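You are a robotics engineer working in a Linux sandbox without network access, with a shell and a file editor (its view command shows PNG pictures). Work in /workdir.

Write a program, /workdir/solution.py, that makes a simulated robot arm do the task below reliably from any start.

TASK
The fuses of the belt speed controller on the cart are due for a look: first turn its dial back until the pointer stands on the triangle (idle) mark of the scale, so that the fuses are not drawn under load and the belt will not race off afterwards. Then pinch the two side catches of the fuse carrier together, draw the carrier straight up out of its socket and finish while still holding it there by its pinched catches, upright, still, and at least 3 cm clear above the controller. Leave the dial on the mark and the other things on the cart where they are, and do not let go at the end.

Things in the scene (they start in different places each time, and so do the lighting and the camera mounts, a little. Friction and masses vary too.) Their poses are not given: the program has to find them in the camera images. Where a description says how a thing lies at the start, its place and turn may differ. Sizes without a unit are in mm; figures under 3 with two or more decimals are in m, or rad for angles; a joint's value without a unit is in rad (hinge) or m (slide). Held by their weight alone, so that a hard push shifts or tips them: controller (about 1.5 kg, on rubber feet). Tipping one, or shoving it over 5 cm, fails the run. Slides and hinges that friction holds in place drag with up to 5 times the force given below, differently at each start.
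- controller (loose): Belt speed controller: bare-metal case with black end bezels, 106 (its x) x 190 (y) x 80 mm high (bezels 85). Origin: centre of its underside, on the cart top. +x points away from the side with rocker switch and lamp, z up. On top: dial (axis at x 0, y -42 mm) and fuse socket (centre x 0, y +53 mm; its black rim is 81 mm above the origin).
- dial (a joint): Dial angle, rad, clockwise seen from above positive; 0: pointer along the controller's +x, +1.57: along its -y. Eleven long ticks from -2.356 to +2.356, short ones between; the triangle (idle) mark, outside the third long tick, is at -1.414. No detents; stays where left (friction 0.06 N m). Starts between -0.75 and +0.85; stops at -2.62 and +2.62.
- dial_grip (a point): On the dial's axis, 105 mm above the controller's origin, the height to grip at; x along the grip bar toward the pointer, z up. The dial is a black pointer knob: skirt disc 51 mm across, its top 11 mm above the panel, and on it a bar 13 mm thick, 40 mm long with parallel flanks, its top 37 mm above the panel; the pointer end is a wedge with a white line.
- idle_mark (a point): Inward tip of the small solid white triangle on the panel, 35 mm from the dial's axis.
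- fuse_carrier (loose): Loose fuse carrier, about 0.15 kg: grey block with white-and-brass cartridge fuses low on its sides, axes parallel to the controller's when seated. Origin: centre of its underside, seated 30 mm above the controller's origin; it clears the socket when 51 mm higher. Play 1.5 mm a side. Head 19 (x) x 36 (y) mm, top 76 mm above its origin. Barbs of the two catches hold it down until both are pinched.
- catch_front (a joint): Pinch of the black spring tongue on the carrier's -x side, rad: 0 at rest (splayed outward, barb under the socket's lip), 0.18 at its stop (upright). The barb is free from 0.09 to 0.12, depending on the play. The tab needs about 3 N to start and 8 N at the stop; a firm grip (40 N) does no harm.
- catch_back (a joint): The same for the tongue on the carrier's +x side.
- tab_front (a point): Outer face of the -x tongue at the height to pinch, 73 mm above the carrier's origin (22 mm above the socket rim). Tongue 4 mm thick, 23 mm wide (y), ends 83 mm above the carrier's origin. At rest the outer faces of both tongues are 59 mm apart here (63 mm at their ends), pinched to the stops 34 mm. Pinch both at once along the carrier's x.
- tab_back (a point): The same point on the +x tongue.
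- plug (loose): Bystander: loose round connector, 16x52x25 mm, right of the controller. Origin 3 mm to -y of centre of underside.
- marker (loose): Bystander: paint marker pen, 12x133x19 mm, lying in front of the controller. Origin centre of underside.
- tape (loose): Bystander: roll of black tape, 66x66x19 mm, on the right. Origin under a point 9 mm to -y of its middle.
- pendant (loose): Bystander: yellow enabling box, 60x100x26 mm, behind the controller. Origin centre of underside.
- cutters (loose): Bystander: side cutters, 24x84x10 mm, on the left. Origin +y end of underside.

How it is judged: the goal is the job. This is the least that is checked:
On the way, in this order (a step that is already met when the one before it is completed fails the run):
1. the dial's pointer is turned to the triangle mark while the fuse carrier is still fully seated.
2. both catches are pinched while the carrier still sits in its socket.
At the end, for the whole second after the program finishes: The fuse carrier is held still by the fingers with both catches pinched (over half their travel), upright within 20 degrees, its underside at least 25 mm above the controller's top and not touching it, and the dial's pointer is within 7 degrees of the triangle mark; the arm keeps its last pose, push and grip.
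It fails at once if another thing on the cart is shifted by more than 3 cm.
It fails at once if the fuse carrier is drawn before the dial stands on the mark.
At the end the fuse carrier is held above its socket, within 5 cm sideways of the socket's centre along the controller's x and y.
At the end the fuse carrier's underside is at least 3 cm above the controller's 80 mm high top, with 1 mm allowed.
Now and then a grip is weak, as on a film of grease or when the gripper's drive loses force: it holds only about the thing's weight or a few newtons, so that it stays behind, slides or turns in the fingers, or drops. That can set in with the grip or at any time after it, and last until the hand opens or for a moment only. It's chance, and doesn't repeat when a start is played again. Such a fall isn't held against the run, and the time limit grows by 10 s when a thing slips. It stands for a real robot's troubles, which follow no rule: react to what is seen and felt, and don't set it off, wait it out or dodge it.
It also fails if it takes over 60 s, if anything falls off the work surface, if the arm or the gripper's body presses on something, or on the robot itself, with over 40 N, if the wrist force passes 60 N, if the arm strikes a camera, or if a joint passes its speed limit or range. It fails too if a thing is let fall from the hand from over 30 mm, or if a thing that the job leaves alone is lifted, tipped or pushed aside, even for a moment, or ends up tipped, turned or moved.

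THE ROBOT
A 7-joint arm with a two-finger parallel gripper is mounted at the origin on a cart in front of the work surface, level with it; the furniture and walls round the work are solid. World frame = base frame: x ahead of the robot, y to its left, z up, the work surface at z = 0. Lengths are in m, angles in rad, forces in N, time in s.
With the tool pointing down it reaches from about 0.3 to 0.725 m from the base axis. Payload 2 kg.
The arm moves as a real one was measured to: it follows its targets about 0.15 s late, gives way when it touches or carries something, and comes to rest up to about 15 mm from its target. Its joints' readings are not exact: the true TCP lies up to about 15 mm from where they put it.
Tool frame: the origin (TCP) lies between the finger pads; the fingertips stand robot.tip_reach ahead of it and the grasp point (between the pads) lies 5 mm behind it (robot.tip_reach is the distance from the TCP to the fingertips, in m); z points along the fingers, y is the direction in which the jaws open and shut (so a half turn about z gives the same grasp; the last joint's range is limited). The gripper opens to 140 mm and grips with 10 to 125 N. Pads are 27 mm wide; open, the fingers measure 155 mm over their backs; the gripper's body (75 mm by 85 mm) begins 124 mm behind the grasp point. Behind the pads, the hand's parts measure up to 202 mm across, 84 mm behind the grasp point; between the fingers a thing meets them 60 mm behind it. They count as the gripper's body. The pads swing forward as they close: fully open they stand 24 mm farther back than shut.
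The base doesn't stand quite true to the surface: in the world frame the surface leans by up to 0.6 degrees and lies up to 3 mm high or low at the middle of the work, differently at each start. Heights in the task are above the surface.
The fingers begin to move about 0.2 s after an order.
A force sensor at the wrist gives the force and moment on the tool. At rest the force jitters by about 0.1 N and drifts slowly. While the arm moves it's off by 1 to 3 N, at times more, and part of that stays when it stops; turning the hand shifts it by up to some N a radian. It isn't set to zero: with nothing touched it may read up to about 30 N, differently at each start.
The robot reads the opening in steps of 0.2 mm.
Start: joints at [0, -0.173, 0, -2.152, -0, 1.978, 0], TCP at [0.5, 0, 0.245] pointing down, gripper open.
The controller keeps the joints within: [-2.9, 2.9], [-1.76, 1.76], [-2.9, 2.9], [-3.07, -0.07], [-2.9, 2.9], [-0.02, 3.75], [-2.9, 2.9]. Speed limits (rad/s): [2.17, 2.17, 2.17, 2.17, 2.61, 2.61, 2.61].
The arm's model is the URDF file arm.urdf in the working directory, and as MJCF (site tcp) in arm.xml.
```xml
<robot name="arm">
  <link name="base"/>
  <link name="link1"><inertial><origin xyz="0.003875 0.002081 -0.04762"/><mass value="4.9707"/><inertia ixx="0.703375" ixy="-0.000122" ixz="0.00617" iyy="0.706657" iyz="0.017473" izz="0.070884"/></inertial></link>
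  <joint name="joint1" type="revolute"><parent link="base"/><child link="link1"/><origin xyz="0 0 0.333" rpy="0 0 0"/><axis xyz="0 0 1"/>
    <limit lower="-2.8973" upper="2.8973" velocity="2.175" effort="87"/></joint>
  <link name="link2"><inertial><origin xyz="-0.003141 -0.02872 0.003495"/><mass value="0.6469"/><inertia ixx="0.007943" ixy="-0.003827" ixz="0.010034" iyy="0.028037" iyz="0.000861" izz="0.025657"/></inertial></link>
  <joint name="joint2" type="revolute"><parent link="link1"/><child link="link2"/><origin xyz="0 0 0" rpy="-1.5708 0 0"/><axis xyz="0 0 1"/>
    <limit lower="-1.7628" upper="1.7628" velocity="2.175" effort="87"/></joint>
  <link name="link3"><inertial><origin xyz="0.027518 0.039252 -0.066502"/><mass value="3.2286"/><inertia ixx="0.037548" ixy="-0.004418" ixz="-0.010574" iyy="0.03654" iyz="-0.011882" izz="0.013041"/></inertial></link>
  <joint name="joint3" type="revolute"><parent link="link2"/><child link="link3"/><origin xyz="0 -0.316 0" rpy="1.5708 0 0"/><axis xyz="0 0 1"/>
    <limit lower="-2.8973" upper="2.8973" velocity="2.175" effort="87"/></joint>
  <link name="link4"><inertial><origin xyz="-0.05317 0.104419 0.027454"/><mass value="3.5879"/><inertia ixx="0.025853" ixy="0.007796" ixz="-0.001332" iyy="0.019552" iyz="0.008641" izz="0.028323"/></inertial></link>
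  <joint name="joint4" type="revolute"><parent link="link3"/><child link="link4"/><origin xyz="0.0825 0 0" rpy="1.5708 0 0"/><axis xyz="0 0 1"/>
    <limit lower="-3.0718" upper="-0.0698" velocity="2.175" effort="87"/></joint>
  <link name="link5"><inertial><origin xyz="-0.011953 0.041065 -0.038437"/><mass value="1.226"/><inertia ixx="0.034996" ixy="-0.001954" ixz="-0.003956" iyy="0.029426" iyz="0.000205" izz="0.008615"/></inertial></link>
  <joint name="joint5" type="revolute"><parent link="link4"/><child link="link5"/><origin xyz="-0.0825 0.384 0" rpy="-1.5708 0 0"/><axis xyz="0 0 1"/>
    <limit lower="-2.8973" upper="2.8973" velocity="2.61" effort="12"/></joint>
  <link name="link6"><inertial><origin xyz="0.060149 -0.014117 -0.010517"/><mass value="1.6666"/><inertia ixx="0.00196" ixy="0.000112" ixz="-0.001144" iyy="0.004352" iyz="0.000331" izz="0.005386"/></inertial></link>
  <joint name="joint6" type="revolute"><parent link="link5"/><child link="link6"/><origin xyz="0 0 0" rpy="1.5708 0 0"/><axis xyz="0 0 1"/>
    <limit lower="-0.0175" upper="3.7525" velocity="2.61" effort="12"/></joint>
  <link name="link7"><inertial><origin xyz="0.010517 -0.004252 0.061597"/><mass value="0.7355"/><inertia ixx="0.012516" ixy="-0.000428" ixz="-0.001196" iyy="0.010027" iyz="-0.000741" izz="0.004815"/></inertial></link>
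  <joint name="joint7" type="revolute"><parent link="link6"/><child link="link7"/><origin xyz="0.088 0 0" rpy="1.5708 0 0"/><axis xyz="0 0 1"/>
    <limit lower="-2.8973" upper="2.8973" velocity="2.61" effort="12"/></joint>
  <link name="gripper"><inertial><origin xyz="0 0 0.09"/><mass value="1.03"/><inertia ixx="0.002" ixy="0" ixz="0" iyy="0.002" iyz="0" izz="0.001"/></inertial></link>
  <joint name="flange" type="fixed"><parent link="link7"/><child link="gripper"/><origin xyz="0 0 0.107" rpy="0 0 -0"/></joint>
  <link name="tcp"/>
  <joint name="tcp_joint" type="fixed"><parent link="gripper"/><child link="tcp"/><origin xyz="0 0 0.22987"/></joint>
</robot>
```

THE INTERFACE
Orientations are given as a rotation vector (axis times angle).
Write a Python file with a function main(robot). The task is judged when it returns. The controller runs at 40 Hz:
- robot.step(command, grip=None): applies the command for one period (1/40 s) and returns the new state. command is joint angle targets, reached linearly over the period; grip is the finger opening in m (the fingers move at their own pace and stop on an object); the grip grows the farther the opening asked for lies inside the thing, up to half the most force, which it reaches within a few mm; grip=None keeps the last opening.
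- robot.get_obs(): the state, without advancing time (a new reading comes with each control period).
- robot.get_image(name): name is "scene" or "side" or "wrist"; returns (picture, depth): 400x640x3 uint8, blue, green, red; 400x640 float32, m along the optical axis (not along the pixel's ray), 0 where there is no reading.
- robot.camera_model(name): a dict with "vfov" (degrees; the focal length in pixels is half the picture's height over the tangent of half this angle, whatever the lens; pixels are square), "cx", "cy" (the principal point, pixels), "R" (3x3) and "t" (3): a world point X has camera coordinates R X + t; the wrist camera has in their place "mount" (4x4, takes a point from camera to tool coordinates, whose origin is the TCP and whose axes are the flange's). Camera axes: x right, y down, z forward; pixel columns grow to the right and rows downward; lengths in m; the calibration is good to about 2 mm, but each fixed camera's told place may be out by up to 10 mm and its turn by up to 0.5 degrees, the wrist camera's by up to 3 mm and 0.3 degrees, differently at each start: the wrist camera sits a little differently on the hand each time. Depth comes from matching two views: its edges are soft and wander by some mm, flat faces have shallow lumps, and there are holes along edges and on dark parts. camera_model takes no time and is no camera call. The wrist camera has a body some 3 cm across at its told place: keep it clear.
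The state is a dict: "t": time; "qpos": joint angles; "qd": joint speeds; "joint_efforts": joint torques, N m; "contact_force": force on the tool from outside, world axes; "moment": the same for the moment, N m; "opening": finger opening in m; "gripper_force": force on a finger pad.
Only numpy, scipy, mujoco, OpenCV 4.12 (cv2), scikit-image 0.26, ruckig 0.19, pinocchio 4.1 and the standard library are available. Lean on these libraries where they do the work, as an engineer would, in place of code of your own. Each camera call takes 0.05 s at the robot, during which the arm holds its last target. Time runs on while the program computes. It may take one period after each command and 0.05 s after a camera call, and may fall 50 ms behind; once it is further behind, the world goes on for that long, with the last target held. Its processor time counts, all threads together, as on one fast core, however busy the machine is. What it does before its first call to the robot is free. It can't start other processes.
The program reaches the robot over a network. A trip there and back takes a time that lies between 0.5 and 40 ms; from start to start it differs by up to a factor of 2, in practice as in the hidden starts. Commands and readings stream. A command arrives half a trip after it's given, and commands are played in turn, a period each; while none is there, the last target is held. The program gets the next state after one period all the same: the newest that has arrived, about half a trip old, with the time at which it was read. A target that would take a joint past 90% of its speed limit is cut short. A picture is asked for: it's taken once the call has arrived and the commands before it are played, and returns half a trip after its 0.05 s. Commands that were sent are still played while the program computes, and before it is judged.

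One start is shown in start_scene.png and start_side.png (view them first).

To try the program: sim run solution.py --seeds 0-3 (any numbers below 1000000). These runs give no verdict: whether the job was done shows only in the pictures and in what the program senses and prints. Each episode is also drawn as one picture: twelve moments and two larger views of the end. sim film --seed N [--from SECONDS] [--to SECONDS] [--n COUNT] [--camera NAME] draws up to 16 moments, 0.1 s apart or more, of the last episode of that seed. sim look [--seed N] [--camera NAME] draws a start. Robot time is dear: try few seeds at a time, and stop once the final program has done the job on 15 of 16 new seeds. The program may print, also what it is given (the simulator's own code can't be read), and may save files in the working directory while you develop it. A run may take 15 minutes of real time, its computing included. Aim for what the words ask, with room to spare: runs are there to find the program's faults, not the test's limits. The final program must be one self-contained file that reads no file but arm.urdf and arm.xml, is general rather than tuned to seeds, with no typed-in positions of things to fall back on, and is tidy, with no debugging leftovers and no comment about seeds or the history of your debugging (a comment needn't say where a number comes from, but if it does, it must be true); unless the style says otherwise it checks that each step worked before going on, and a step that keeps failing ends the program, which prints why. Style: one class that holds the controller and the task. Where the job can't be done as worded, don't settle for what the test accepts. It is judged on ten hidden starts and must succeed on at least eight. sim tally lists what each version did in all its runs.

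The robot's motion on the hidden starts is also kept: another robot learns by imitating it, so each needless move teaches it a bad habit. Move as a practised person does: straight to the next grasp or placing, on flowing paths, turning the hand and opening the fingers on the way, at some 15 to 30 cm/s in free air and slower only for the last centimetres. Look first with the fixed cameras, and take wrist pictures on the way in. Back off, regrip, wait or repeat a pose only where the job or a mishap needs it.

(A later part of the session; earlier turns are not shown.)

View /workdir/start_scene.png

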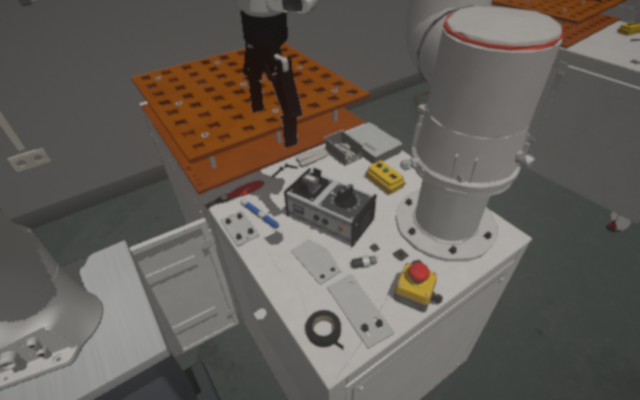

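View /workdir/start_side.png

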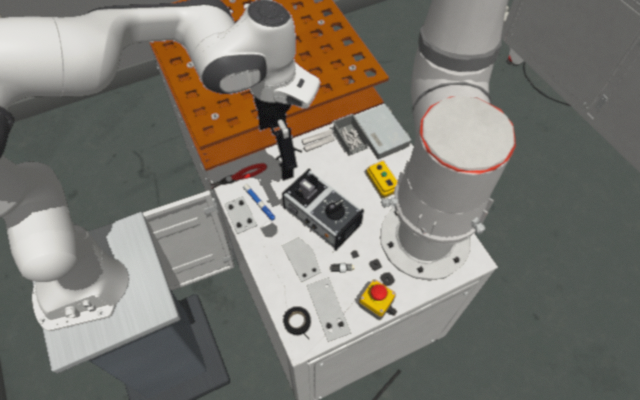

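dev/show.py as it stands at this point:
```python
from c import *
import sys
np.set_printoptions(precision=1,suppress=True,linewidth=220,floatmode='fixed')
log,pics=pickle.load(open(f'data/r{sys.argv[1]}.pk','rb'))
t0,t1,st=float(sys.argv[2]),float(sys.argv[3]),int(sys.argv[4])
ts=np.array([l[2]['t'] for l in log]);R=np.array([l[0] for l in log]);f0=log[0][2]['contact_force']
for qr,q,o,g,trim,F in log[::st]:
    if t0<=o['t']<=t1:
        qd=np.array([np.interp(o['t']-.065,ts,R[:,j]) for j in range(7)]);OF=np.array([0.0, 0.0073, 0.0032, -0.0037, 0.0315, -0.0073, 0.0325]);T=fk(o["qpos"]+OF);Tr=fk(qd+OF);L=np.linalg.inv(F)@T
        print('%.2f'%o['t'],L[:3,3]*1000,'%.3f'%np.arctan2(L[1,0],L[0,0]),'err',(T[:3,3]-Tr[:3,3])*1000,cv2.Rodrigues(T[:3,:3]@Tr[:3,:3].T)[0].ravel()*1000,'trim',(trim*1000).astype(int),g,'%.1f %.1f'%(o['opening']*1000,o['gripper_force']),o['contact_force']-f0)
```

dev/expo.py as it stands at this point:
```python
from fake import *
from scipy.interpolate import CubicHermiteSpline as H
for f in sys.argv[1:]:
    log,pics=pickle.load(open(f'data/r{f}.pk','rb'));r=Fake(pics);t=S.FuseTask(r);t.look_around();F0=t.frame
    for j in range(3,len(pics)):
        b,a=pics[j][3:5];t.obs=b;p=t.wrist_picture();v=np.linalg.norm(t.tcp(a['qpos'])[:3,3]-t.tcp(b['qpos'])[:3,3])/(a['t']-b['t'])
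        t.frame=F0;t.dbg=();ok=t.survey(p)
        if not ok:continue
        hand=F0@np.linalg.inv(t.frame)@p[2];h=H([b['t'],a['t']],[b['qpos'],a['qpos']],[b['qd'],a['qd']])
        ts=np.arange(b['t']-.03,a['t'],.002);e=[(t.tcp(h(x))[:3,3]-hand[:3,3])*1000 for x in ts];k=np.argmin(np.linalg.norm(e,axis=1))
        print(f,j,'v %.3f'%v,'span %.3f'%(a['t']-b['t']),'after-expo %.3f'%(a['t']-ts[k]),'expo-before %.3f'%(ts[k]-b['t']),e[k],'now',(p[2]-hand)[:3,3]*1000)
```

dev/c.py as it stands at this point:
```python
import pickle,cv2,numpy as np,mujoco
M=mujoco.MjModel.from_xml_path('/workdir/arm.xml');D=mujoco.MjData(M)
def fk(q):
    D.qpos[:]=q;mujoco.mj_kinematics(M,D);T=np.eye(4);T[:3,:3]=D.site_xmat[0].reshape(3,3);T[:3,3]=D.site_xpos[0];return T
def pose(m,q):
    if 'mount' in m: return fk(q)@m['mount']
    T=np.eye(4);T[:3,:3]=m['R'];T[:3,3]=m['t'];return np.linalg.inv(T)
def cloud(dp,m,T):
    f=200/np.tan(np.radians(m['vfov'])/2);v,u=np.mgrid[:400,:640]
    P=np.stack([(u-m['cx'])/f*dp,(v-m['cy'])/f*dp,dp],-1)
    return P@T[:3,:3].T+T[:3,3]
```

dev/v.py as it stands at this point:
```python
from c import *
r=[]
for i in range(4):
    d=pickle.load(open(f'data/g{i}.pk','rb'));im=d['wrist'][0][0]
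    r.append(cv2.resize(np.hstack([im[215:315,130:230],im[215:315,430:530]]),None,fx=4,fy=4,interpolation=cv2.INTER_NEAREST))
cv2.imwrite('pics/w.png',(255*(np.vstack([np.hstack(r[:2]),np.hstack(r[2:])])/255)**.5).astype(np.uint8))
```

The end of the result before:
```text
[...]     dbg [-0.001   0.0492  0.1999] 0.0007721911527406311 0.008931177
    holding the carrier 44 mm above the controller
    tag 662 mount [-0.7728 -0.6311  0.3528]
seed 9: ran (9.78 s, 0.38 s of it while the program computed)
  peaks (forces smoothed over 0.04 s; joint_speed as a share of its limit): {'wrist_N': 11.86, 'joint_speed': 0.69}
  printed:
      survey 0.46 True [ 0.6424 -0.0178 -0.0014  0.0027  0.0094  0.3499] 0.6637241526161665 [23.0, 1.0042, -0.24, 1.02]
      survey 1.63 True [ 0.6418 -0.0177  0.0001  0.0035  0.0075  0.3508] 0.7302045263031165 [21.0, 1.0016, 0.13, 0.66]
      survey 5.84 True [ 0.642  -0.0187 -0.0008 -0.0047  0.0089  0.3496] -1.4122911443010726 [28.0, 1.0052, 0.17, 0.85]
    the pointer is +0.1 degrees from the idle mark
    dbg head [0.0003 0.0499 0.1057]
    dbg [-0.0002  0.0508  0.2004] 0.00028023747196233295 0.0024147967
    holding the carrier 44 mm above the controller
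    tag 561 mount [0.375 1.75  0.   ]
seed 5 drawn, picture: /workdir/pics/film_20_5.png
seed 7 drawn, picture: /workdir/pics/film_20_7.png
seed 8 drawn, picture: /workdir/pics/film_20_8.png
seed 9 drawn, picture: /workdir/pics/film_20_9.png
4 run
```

```bash
cd /workdir; python dev/show.py 668 1.2 2.3 2 | cut -c1-200;echo; python dev/show.py 668 4.7 9 2 | cut -c1-200; python dev/expo.py 668 662 561
cat > dev/v.py <<'E'
from c import *
import sys
rows=[]
for f in sys.argv[1:]:
    log,pics=pickle.load(open(f'data/r{f}.pk','rb'))
    rows.append(np.hstack([p[1][0][:,80:560] for p in pics[2:6]]))
cv2.imwrite('pics/w.png',np.vstack(rows))
E
python dev/v.py 668 662 561
```

View /workdir/pics/w.png

```text
1.21 [-40.8   7.6 187.6] -0.209 err [-0.2  1.5  1.1] [ 2.4 -0.6  1.1] trim [-1  0  0  0 -2  1  0] 0.058 58.0 0.0 [ 1.8 -0.6 -0.6]
1.26 [-33.2  -1.3 180.4] -0.218 err [-0.1  1.4  1.2] [ 2.1 -0.8  1.2] trim [-1  0  0  0 -2  1  0] 0.058 58.0 0.0 [ 0.9 -0.0  0.6]
1.31 [-26.1  -9.9 173.5] -0.227 err [-0.1  1.2  1.2] [ 1.7 -0.9  1.2] trim [-1  0  0  0 -3  1  0] 0.058 58.0 0.0 [-0.5 -0.7  0.5]
1.43 [-12.0 -26.3 160.2] -0.243 err [0.4 0.2 0.6] [ 0.9 -0.8  0.5] trim [-1  0  0  0 -3  1  0] 0.058 58.0 0.0 [ 1.6 -2.2 -1.8]
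1.48 [ -7.9 -31.3 155.9] -0.248 err [-0.1  0.5  0.7] [1.2 0.5 1.0] trim [-1  0  0  0 -3  1  0] 0.058 58.0 0.0 [ 1.2 -1.0 -1.0]
1.52 [ -4.9 -34.9 152.9] -0.252 err [-0.7  1.2  1.2] [1.5 1.4 1.6] trim [-1  1  0  0 -3  2  0] 0.058 58.0 0.0 [ 0.1 -0.7  0.3]
1.57 [ -2.2 -37.9 150.4] -0.255 err [-0.3  1.0  1.4] [0.9 0.5 1.3] trim [-1  1  0  0 -4  2  0] 0.058 58.0 0.0 [ 0.7 -1.8  0.2]
1.62 [ -0.5 -40.3 147.9] -0.257 err [0.1 0.3 1.3] [ 0.3 -0.0  0.6] trim [-2  1  0  0 -4  3  0] 0.058 58.0 0.0 [ 0.1 -0.6  0.2]
1.68 [  0.3 -41.9 145.1] -0.258 err [ 0.4 -0.4  1.0] [ 0.1 -0.2 -0.2] trim [-2  1  0  0 -4  3  0] 0.058 58.0 0.0 [-0.6 -1.6  0.7]
1.73 [  0.7 -42.9 141.9] -0.258 err [ 0.7 -1.0  0.7] [-0.0  0.1 -0.6] trim [-1  1  0  0 -4  3  0] 0.058 58.0 0.0 [-0.3 -1.2  1.3]
1.77 [  0.8 -43.4 137.9] -0.258 err [ 0.9 -1.5  0.3] [-0.2  0.1 -0.9] trim [-1  1  0  0 -4  3  0] 0.058 58.0 0.0 [ 0.4 -1.7  1.1]
1.82 [  0.8 -43.7 133.4] -0.258 err [ 0.9 -1.7 -0.2] [-0.4  0.2 -0.9] trim [-1  0  0 -1 -4  4  0] 0.058 58.0 0.0 [-0.3 -1.1  0.6]
1.88 [  0.6 -43.8 128.5] -0.258 err [ 0.8 -1.7 -0.6] [-0.4  0.5 -0.9] trim [-1  0  0 -1 -4  4  0] 0.058 58.0 0.0 [-0.4 -0.3 -0.9]
1.93 [  0.4 -43.9 123.9] -0.258 err [ 0.6 -1.8 -0.9] [-0.5  0.6 -1.0] trim [ 0  0  0 -2 -3  4  0] 0.058 58.0 0.0 [ 0.4  0.2 -1.3]
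1.98 [  0.2 -43.9 119.6] -0.258 err [ 0.4 -1.9 -1.1] [-0.6  0.6 -1.0] trim [ 0  0  0 -2 -3  4  0] 0.058 58.0 0.0 [ 1.1  0.2 -1.0]
2.02 [  0.0 -44.0 116.1] -0.258 err [ 0.2 -1.9 -1.1] [-0.7  0.5 -1.1] trim [ 0  0  0 -2 -3  4  1] 0.058 58.0 0.0 [ 0.8 -0.4 -0.6]
2.08 [ -0.2 -44.0 113.4] -0.258 err [ 0.0 -2.0 -1.0] [-0.7  0.3 -1.1] trim [ 0 -1  0 -3 -3  3  1] 0.008 58.0 0.0 [ 0.5 -0.3 -0.6]
2.12 [ -0.3 -44.0 111.6] -0.258 err [-0.1 -2.0 -0.9] [-0.8  0.1 -1.1] trim [ 0 -1  0 -3 -3  3  1] 0.008 58.0 0.0 [ 0.2 -0.4 -0.8]
2.17 [ -0.5 -43.9 110.7] -0.258 err [-0.3 -1.9 -0.7] [-0.9 -0.1 -1.0] trim [ 0 -1  0 -3 -3  3  1] 0.008 58.0 0.0 [-0.1 -0.2 -0.8]
2.23 [ -0.5 -43.7 110.5] -0.257 err [-0.3 -1.8 -0.6] [-0.9 -0.2 -0.8] trim [ 1 -1  0 -3 -3  3  1] 0.008 58.0 0.0 [-0.2 -0.4 -0.3]
2.27 [ -0.4 -43.5 110.5] -0.257 err [-0.3 -1.6 -0.6] [-0.9 -0.3 -0.4] trim [ 1 -1  0 -2 -3  3  1] 0.008 50.1 0.0 [-0.3 -0.0  0.1]

4.72 [  0.5 -41.3 115.0] 1.414 err [ 0.5  0.3 -2.3] [ 0.2 -1.4 -1.0] trim [ 2 -2  0  0 -2  0  1] 0.084 83.3 0.0 [-1.6 -0.8 -0.6]
4.78 [  0.7 -39.7 120.0] 1.417 err [ 0.7  0.1 -1.6] [ 0.3 -1.6 -1.3] trim [ 2 -2  0  0 -2  0  1] 0.084 84.0 0.0 [-2.1 -0.3 -0.8]
4.83 [  1.0 -36.0 125.9] 1.423 err [ 1.0  0.1 -0.6] [ 0.4 -2.0 -1.4] trim [ 2 -2  0  0 -3  0  1] 0.084 84.0 0.0 [-2.9 -1.0 -0.3]
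4.88 [  1.3 -29.9 131.7] 1.432 err [1.2 0.3 0.5] [ 0.5 -2.3 -1.3] trim [ 2 -2  0  0 -3 -1  0] 0.084 84.0 0.0 [-3.1 -1.5 -0.4]
4.92 [  1.4 -21.9 136.7] 1.445 err [1.3 0.5 1.5] [ 0.7 -2.1 -1.1] trim [ 2 -3  0  0 -3 -1  0] 0.084 84.0 0.0 [-2.4 -1.5  1.6]
4.97 [  1.3 -12.2 140.2] 1.461 err [1.2 0.7 2.2] [ 0.8 -2.1 -0.9] trim [ 2 -2  0  0 -3  0  0] 0.084 84.0 0.0 [-1.2  0.2  2.3]
5.03 [  1.1  -1.4 142.0] 1.479 err [0.9 0.9 2.4] [ 1.0 -1.8 -0.8] trim [ 2 -2  0 -1 -3  0  0] 0.084 84.0 0.0 [-2.0  0.8  1.7]
5.14 [ -0.4  23.2 141.9] 1.520 err [-0.8  1.4  1.7] [1.4 2.1 0.2] trim [ 2 -2  0 -1 -3  0  0] 0.084 84.0 0.0 [-2.4  0.8 -0.8]
5.19 [ -0.7  31.9 141.5] 1.534 err [-0.9  0.3  1.3] [ 1.5  2.1 -1.3] trim [ 2 -2  0 -1 -3  0  0] 0.084 84.0 0.0 [-2.2  2.1 -0.1]
5.24 [ -0.8  38.3 141.1] 1.545 err [-0.8 -1.5  0.9] [ 1.5  1.8 -4.1] trim [ 2 -2  0 -2 -4  1  0] 0.084 84.0 0.0 [-1.8  0.4  0.4]
5.29 [ -0.8  43.9 140.5] 1.555 err [-0.8 -1.9  0.7] [ 1.6  1.4 -4.4] trim [ 2 -1  0 -2 -4  1  0] 0.084 84.0 0.0 [-3.1  0.1 -0.3]
5.34 [ -0.8  48.8 139.5] 1.563 err [-0.8 -1.0  0.8] [ 1.7  0.7 -2.8] trim [ 2 -1  0 -2 -4  2  0] 0.084 84.0 0.0 [-2.0  0.2 -0.6]
5.39 [ -0.9  52.3 137.9] 1.569 err [-1.1  0.3  1.1] [ 1.9  0.0 -0.3] trim [ 3 -1  0 -1 -4  2  0] 0.084 84.0 0.0 [-2.2  1.0  0.5]
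5.44 [ -0.9  54.4 135.4] 1.572 err [-1.1  1.6  1.4] [ 2.1 -0.5  2.0] trim [ 3  0  0 -1 -5  2  0] 0.084 84.0 0.0 [-2.4  1.2  0.5]
5.49 [ -0.6  55.5 131.9] 1.574 err [-0.9  2.5  1.5] [ 2.2 -0.8  3.2] trim [ 2  0  0 -1 -5  2  0] 0.084 84.0 0.0 [-2.3  1.0  0.4]
5.54 [ -0.2  56.0 127.7] 1.574 err [-0.6  3.0  1.3] [ 2.2 -0.8  3.7] trim [ 2  0  0  0 -5  2  1] 0.084 84.0 0.0 [-2.4  1.0  0.2]
5.59 [  0.1  56.0 123.0] 1.575 err [-0.2  3.0  1.0] [ 2.2 -0.7  3.7] trim [ 2  0  0  0 -6  2  1] 0.084 84.0 0.0 [-1.7  1.1 -1.2]
5.64 [  0.3  55.9 118.2] 1.574 err [0.0 2.9 0.6] [ 2.1 -0.5  3.5] trim [ 1  0  0  0 -6  2  1] 0.084 84.0 0.0 [-1.7  0.3 -0.6]
5.69 [  0.5  55.7 113.7] 1.574 err [0.2 2.8 0.1] [ 2.0 -0.3  3.3] trim [ 1  0  0  0 -6  3  1] 0.084 84.0 0.0 [-1.8  0.1 -1.3]
5.74 [  0.6  55.6 109.7] 1.574 err [ 0.4  2.6 -0.3] [ 1.9 -0.1  3.1] trim [ 0  0  0  0 -7  3  1] 0.084 84.0 0.0 [-2.6  0.4 -0.5]
5.79 [  0.7  55.4 106.6] 1.574 err [ 0.4  2.5 -0.6] [1.8 0.0 2.9] trim [ 0  0  0  0 -7  2  1] 0.029 84.0 0.0 [-2.6  0.3 -0.5]
5.84 [  0.7  55.1 104.5] 1.573 err [ 0.4  2.2 -0.9] [1.7 0.1 2.5] trim [ 0  0  0  0 -7  2  1] 0.029 84.0 0.0 [-2.6 -0.0 -0.2]
5.89 [  0.6  54.9 103.4] 1.573 err [ 0.4  1.9 -1.0] [1.6 0.2 2.1] trim [ 0  0  0 -1 -7  2  1] 0.029 84.0 0.0 [-2.2  0.5 -0.5]
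5.94 [  0.5  54.6 103.1] 1.572 err [ 0.3  1.7 -1.0] [1.5 0.2 1.6] trim [-1  0  0 -1 -8  2  2] 0.029 84.0 0.0 [-2.5  0.3 -0.4]
5.99 [  0.5  54.3 103.1] 1.572 err [ 0.4  1.4 -0.9] [1.4 0.0 1.2] trim [-1  0  0 -1 -8  2  2] 0.029 76.1 0.0 [-2.1  0.2  0.0]
6.04 [  0.5  54.1 103.1] 1.572 err [ 0.4  1.2 -0.9] [1.3 0.0 0.9] trim [-2  0  0 -1 -8  2  2] 0.029 63.7 0.0 [-2.1  0.4 -0.0]
6.09 [  1.5  53.9 103.8] 1.572 err [ 1.3  1.1 -0.2] [ 1.3 -2.3  0.7] trim [-2 -1  0 -1 -9  1  2] 0.029 51.4 5.2 [-3.3  0.5  8.9]
6.14 [  3.0  53.8 105.6] 1.572 err [2.9 1.1 1.6] [ 1.3 -6.0  0.7] trim [-2 -1  0 -1 -9  1  2] 0.029 39.0 6.9 [-4.3  1.2  7.7]
6.19 [  2.1  53.8 106.5] 1.571 err [2.0 1.0 2.6] [ 1.3 -4.6  0.5] trim [-2 -1  0 -1 -9  1  2] 0.029 30.7 34.1 [-6.4  0.2  2.4]
6.24 [  1.9  53.7 106.5] 1.571 err [1.8 0.9 2.5] [ 1.3 -4.3  0.4] trim [-2 -1  0 -1 -9  1  2] 0.029 30.4 37.2 [-3.7  1.2  5.6]
6.29 [  1.9  53.7 106.5] 1.571 err [1.8 0.9 2.5] [ 1.3 -4.3  0.4] trim [-2 -1  0 -1 -9  1  2] 0.029 30.4 37.2 [-3.6  1.0  5.7]
6.34 [  1.9  53.7 106.5] 1.571 err [1.8 0.9 2.5] [ 1.2 -4.3  0.4] trim [-3  0  0 -2 -9  2  2] 0.029 30.4 37.2 [-3.5  1.1  5.9]
6.39 [  1.9  53.7 106.5] 1.571 err [1.8 0.9 2.4] [ 1.2 -4.3  0.4] trim [-3  0  0 -2 -9  2  2] 0.029 30.4 37.2 [-3.4  1.1  5.7]
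6.44 [  1.9  53.7 106.7] 1.571 err [1.8 0.9 1.9] [ 1.3 -4.6  0.4] trim [ -4   0   1  -2 -10   2   2] 0.029 30.4 37.0 [-2.7  0.9  0.9]
6.49 [  1.5  53.8 106.9] 1.571 err [1.5 0.9 0.5] [ 1.3 -3.7  0.4] trim [ -4   0   1  -3 -10   1   2] 0.029 30.4 37.0 [-1.9  0.9 -1.5]
6.54 [  0.3  53.8 107.5] 1.571 err [ 0.2  0.8 -1.5] [ 1.2 -0.5  0.3] trim [ -4   0   1  -3 -10   1   3] 0.029 30.4 37.0 [-2.2  0.7 -2.9]
6.59 [ -0.3  53.9 109.3] 1.571 err [-0.4  0.8 -3.4] [1.3 1.0 0.3] trim [ -5   0   2  -2 -10   1   3] 0.029 30.4 37.0 [-1.3  0.4 -3.1]
6.64 [ -0.3  53.9 112.9] 1.571 err [-0.3  0.8 -4.6] [1.3 1.0 0.3] trim [ -5  -1   2  -2 -11   1   3] 0.029 30.4 37.0 [-0.6  0.3 -2.3]
6.69 [ -0.2  53.9 118.1] 1.571 err [-0.3  0.8 -5.3] [1.4 1.3 0.4] trim [ -6  -1   3  -2 -11   0   3] 0.029 30.4 37.0 [-1.8  0.3 -3.3]
6.74 [ -0.2  54.0 124.8] 1.571 err [-0.3  0.8 -5.4] [1.6 1.6 0.4] trim [ -6  -2   3  -1 -11   0   3] 0.029 30.4 37.0 [-3.3 -0.7 -2.4]
6.79 [ -0.2  53.9 132.7] 1.571 err [-0.2  0.7 -5.0] [1.5 1.8 0.6] trim [ -7  -2   3  -1 -12   0   3] 0.029 30.4 37.0 [-2.4 -0.6 -2.0]
6.84 [ -0.2  53.7 141.4] 1.571 err [-0.3  0.4 -4.3] [1.1 1.6 0.5] trim [ -7  -3   4  -1 -12   0   4] 0.029 30.4 37.0 [-2.1 -0.4 -2.3]
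6.89 [ -0.3  53.2 150.5] 1.571 err [-0.3 -0.1 -3.3] [0.4 1.2 0.1] trim [ -8  -3   4   0 -12   0   4] 0.029 30.4 37.0 [-1.9  0.4 -2.3]
6.94 [ -0.4  52.7 159.6] 1.570 err [-0.3 -0.8 -2.4] [-0.4  0.7 -0.4] trim [ -8  -4   5   0 -12  -1   4] 0.029 30.4 37.0 [-2.8 -0.4 -1.0]
6.99 [ -0.5  52.1 168.3] 1.570 err [-0.4 -1.4 -1.6] [-1.1  0.2 -1.1] trim [ -8  -4   5   0 -12  -1   4] 0.029 30.4 37.0 [-2.5 -0.2 -0.4]
7.04 [ -0.7  51.7 176.2] 1.569 err [-0.5 -2.0 -0.9] [-1.8 -0.2 -1.7] trim [ -8  -4   5   0 -12  -1   4] 0.029 30.4 37.0 [-3.2  0.9 -0.0]
7.09 [ -0.8  51.3 183.2] 1.569 err [-0.6 -2.3 -0.4] [-2.3 -0.4 -2.2] trim [ -8  -4   6   0 -12  -1   4] 0.029 30.4 37.0 [-2.9  0.3 -1.1]
7.14 [ -0.9  51.2 189.1] 1.568 err [-0.7 -2.5  0.0] [-2.6 -0.5 -2.6] trim [ -8  -3   6   0 -12  -1   4] 0.029 30.4 37.0 [-2.7 -0.0 -0.6]
7.19 [ -1.0  51.2 193.7] 1.568 err [-0.7 -2.6  0.3] [-2.8 -0.4 -2.9] trim [ -8  -3   7   0 -12  -1   4] 0.029 30.4 37.0 [-2.2  0.2 -0.5]
7.24 [ -1.0  51.2 197.2] 1.568 err [-0.7 -2.6  0.5] [-2.8 -0.3 -3.0] trim [ -8  -3   7   1 -11  -1   4] 0.029 30.4 37.0 [-2.4  0.4 -0.3]
7.29 [ -0.9  51.3 199.4] 1.568 err [-0.6 -2.5  0.6] [-2.7 -0.2 -3.1] trim [ -9  -2   7   1 -11  -1   4] 0.029 30.4 37.0 [-1.8  0.3 -0.5]
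7.34 [ -0.8  51.3 200.6] 1.568 err [-0.5 -2.5  0.6] [-2.7 -0.0 -3.1] trim [ -9  -2   8   1 -11  -1   4] 0.029 30.4 37.0 [-2.0  0.5 -1.0]
7.39 [ -0.7  51.3 201.1] 1.568 err [-0.5 -2.5  0.6] [-2.7  0.1 -3.1] trim [ -9  -2   8   1 -10  -1   3] 0.029 30.4 37.0 [-2.1  0.5 -1.5]
7.44 [ -0.7  51.4 201.1] 1.568 err [-0.4 -2.4  0.6] [-2.7  0.1 -2.9] trim [ -9  -2   9   1 -10  -1   3] 0.029 30.4 37.0 [-2.3  0.4 -1.8]
7.55 [ -0.7  51.8 201.1] 1.569 err [-0.5 -2.0  0.6] [-2.6  0.1 -2.2] trim [ -9  -2   9   2 -10  -1   3] 0.029 30.4 37.0 [-2.3  0.2 -1.7]
7.60 [ -0.7  52.0 201.1] 1.569 err [-0.5 -1.8  0.6] [-2.6  0.1 -1.9] trim [ -9  -2   9   2 -10  -1   3] 0.029 30.4 37.0 [-2.2  0.7 -1.6]
7.65 [ -0.6  52.2 201.1] 1.569 err [-0.5 -1.6  0.6] [-2.5  0.1 -1.6] trim [ -9  -2   9   2 -10  -1   3] 0.029 30.4 37.0 [-2.0  0.6 -1.8]
7.70 [ -0.6  52.3 201.1] 1.569 err [-0.5 -1.5  0.6] [-2.5  0.1 -1.4] trim [ -9  -2   9   2 -10  -1   3] 0.029 30.4 37.0 [-2.1  0.6 -1.5]
668 3 v 0.224 span 0.067 after-expo 0.059 expo-before 0.008 [-0.3 -0.4 -0.1] now [-0.  -0.6 -0.4]
668 4 v 0.224 span 0.067 after-expo 0.059 expo-before 0.008 [-0.2 -0.2 -0.5] now [-0.3  0.4 -0.6]
668 5 v 0.003 span 0.058 after-expo 0.088 expo-before -0.030 [ 0.5  0.2 -0.5] now [ 0.5  0.2 -0.5]
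668 6 v 0.000 span 0.058 after-expo 0.088 expo-before -0.030 [ 0.6  0.2 -0.5] now [ 0.6  0.3 -0.5]
662 3 v 0.237 span 0.067 after-expo 0.063 expo-before 0.004 [-0.1 -0.3  0.5] now [ 0.9 -1.1 -0.3]
662 4 v 0.222 span 0.058 after-expo 0.052 expo-before 0.006 [-0.   0.1 -0.4] now [ 0.3 -0.7 -0.4]
662 5 v 0.000 span 0.058 after-expo 0.088 expo-before -0.030 [ 0.1  0.3 -0.5] now [ 0.1  0.3 -0.5]
662 6 v 0.000 span 0.058 after-expo 0.088 expo-before -0.030 [ 0.2  0.2 -0.3] now [ 0.1  0.2 -0.4]
561 3 v 0.193 span 0.058 after-expo 0.050 expo-before 0.008 [ 0.1 -0.5  0.8] now [-0.8 -0.1  1.4]
561 4 v 0.223 span 0.058 after-expo 0.056 expo-before 0.002 [-0.5  0.   0.6] now [-0.5  0.1  0.5]
561 5 v 0.001 span 0.058 after-expo 0.082 expo-before -0.024 [-0.5  0.9  0.3] now [-0.5  0.9  0.3]
561 6 v 0.000 span 0.058 after-expo 0.020 expo-before 0.038 [-0.6  0.8  0.2] now [-0.6  0.8  0.2]
```

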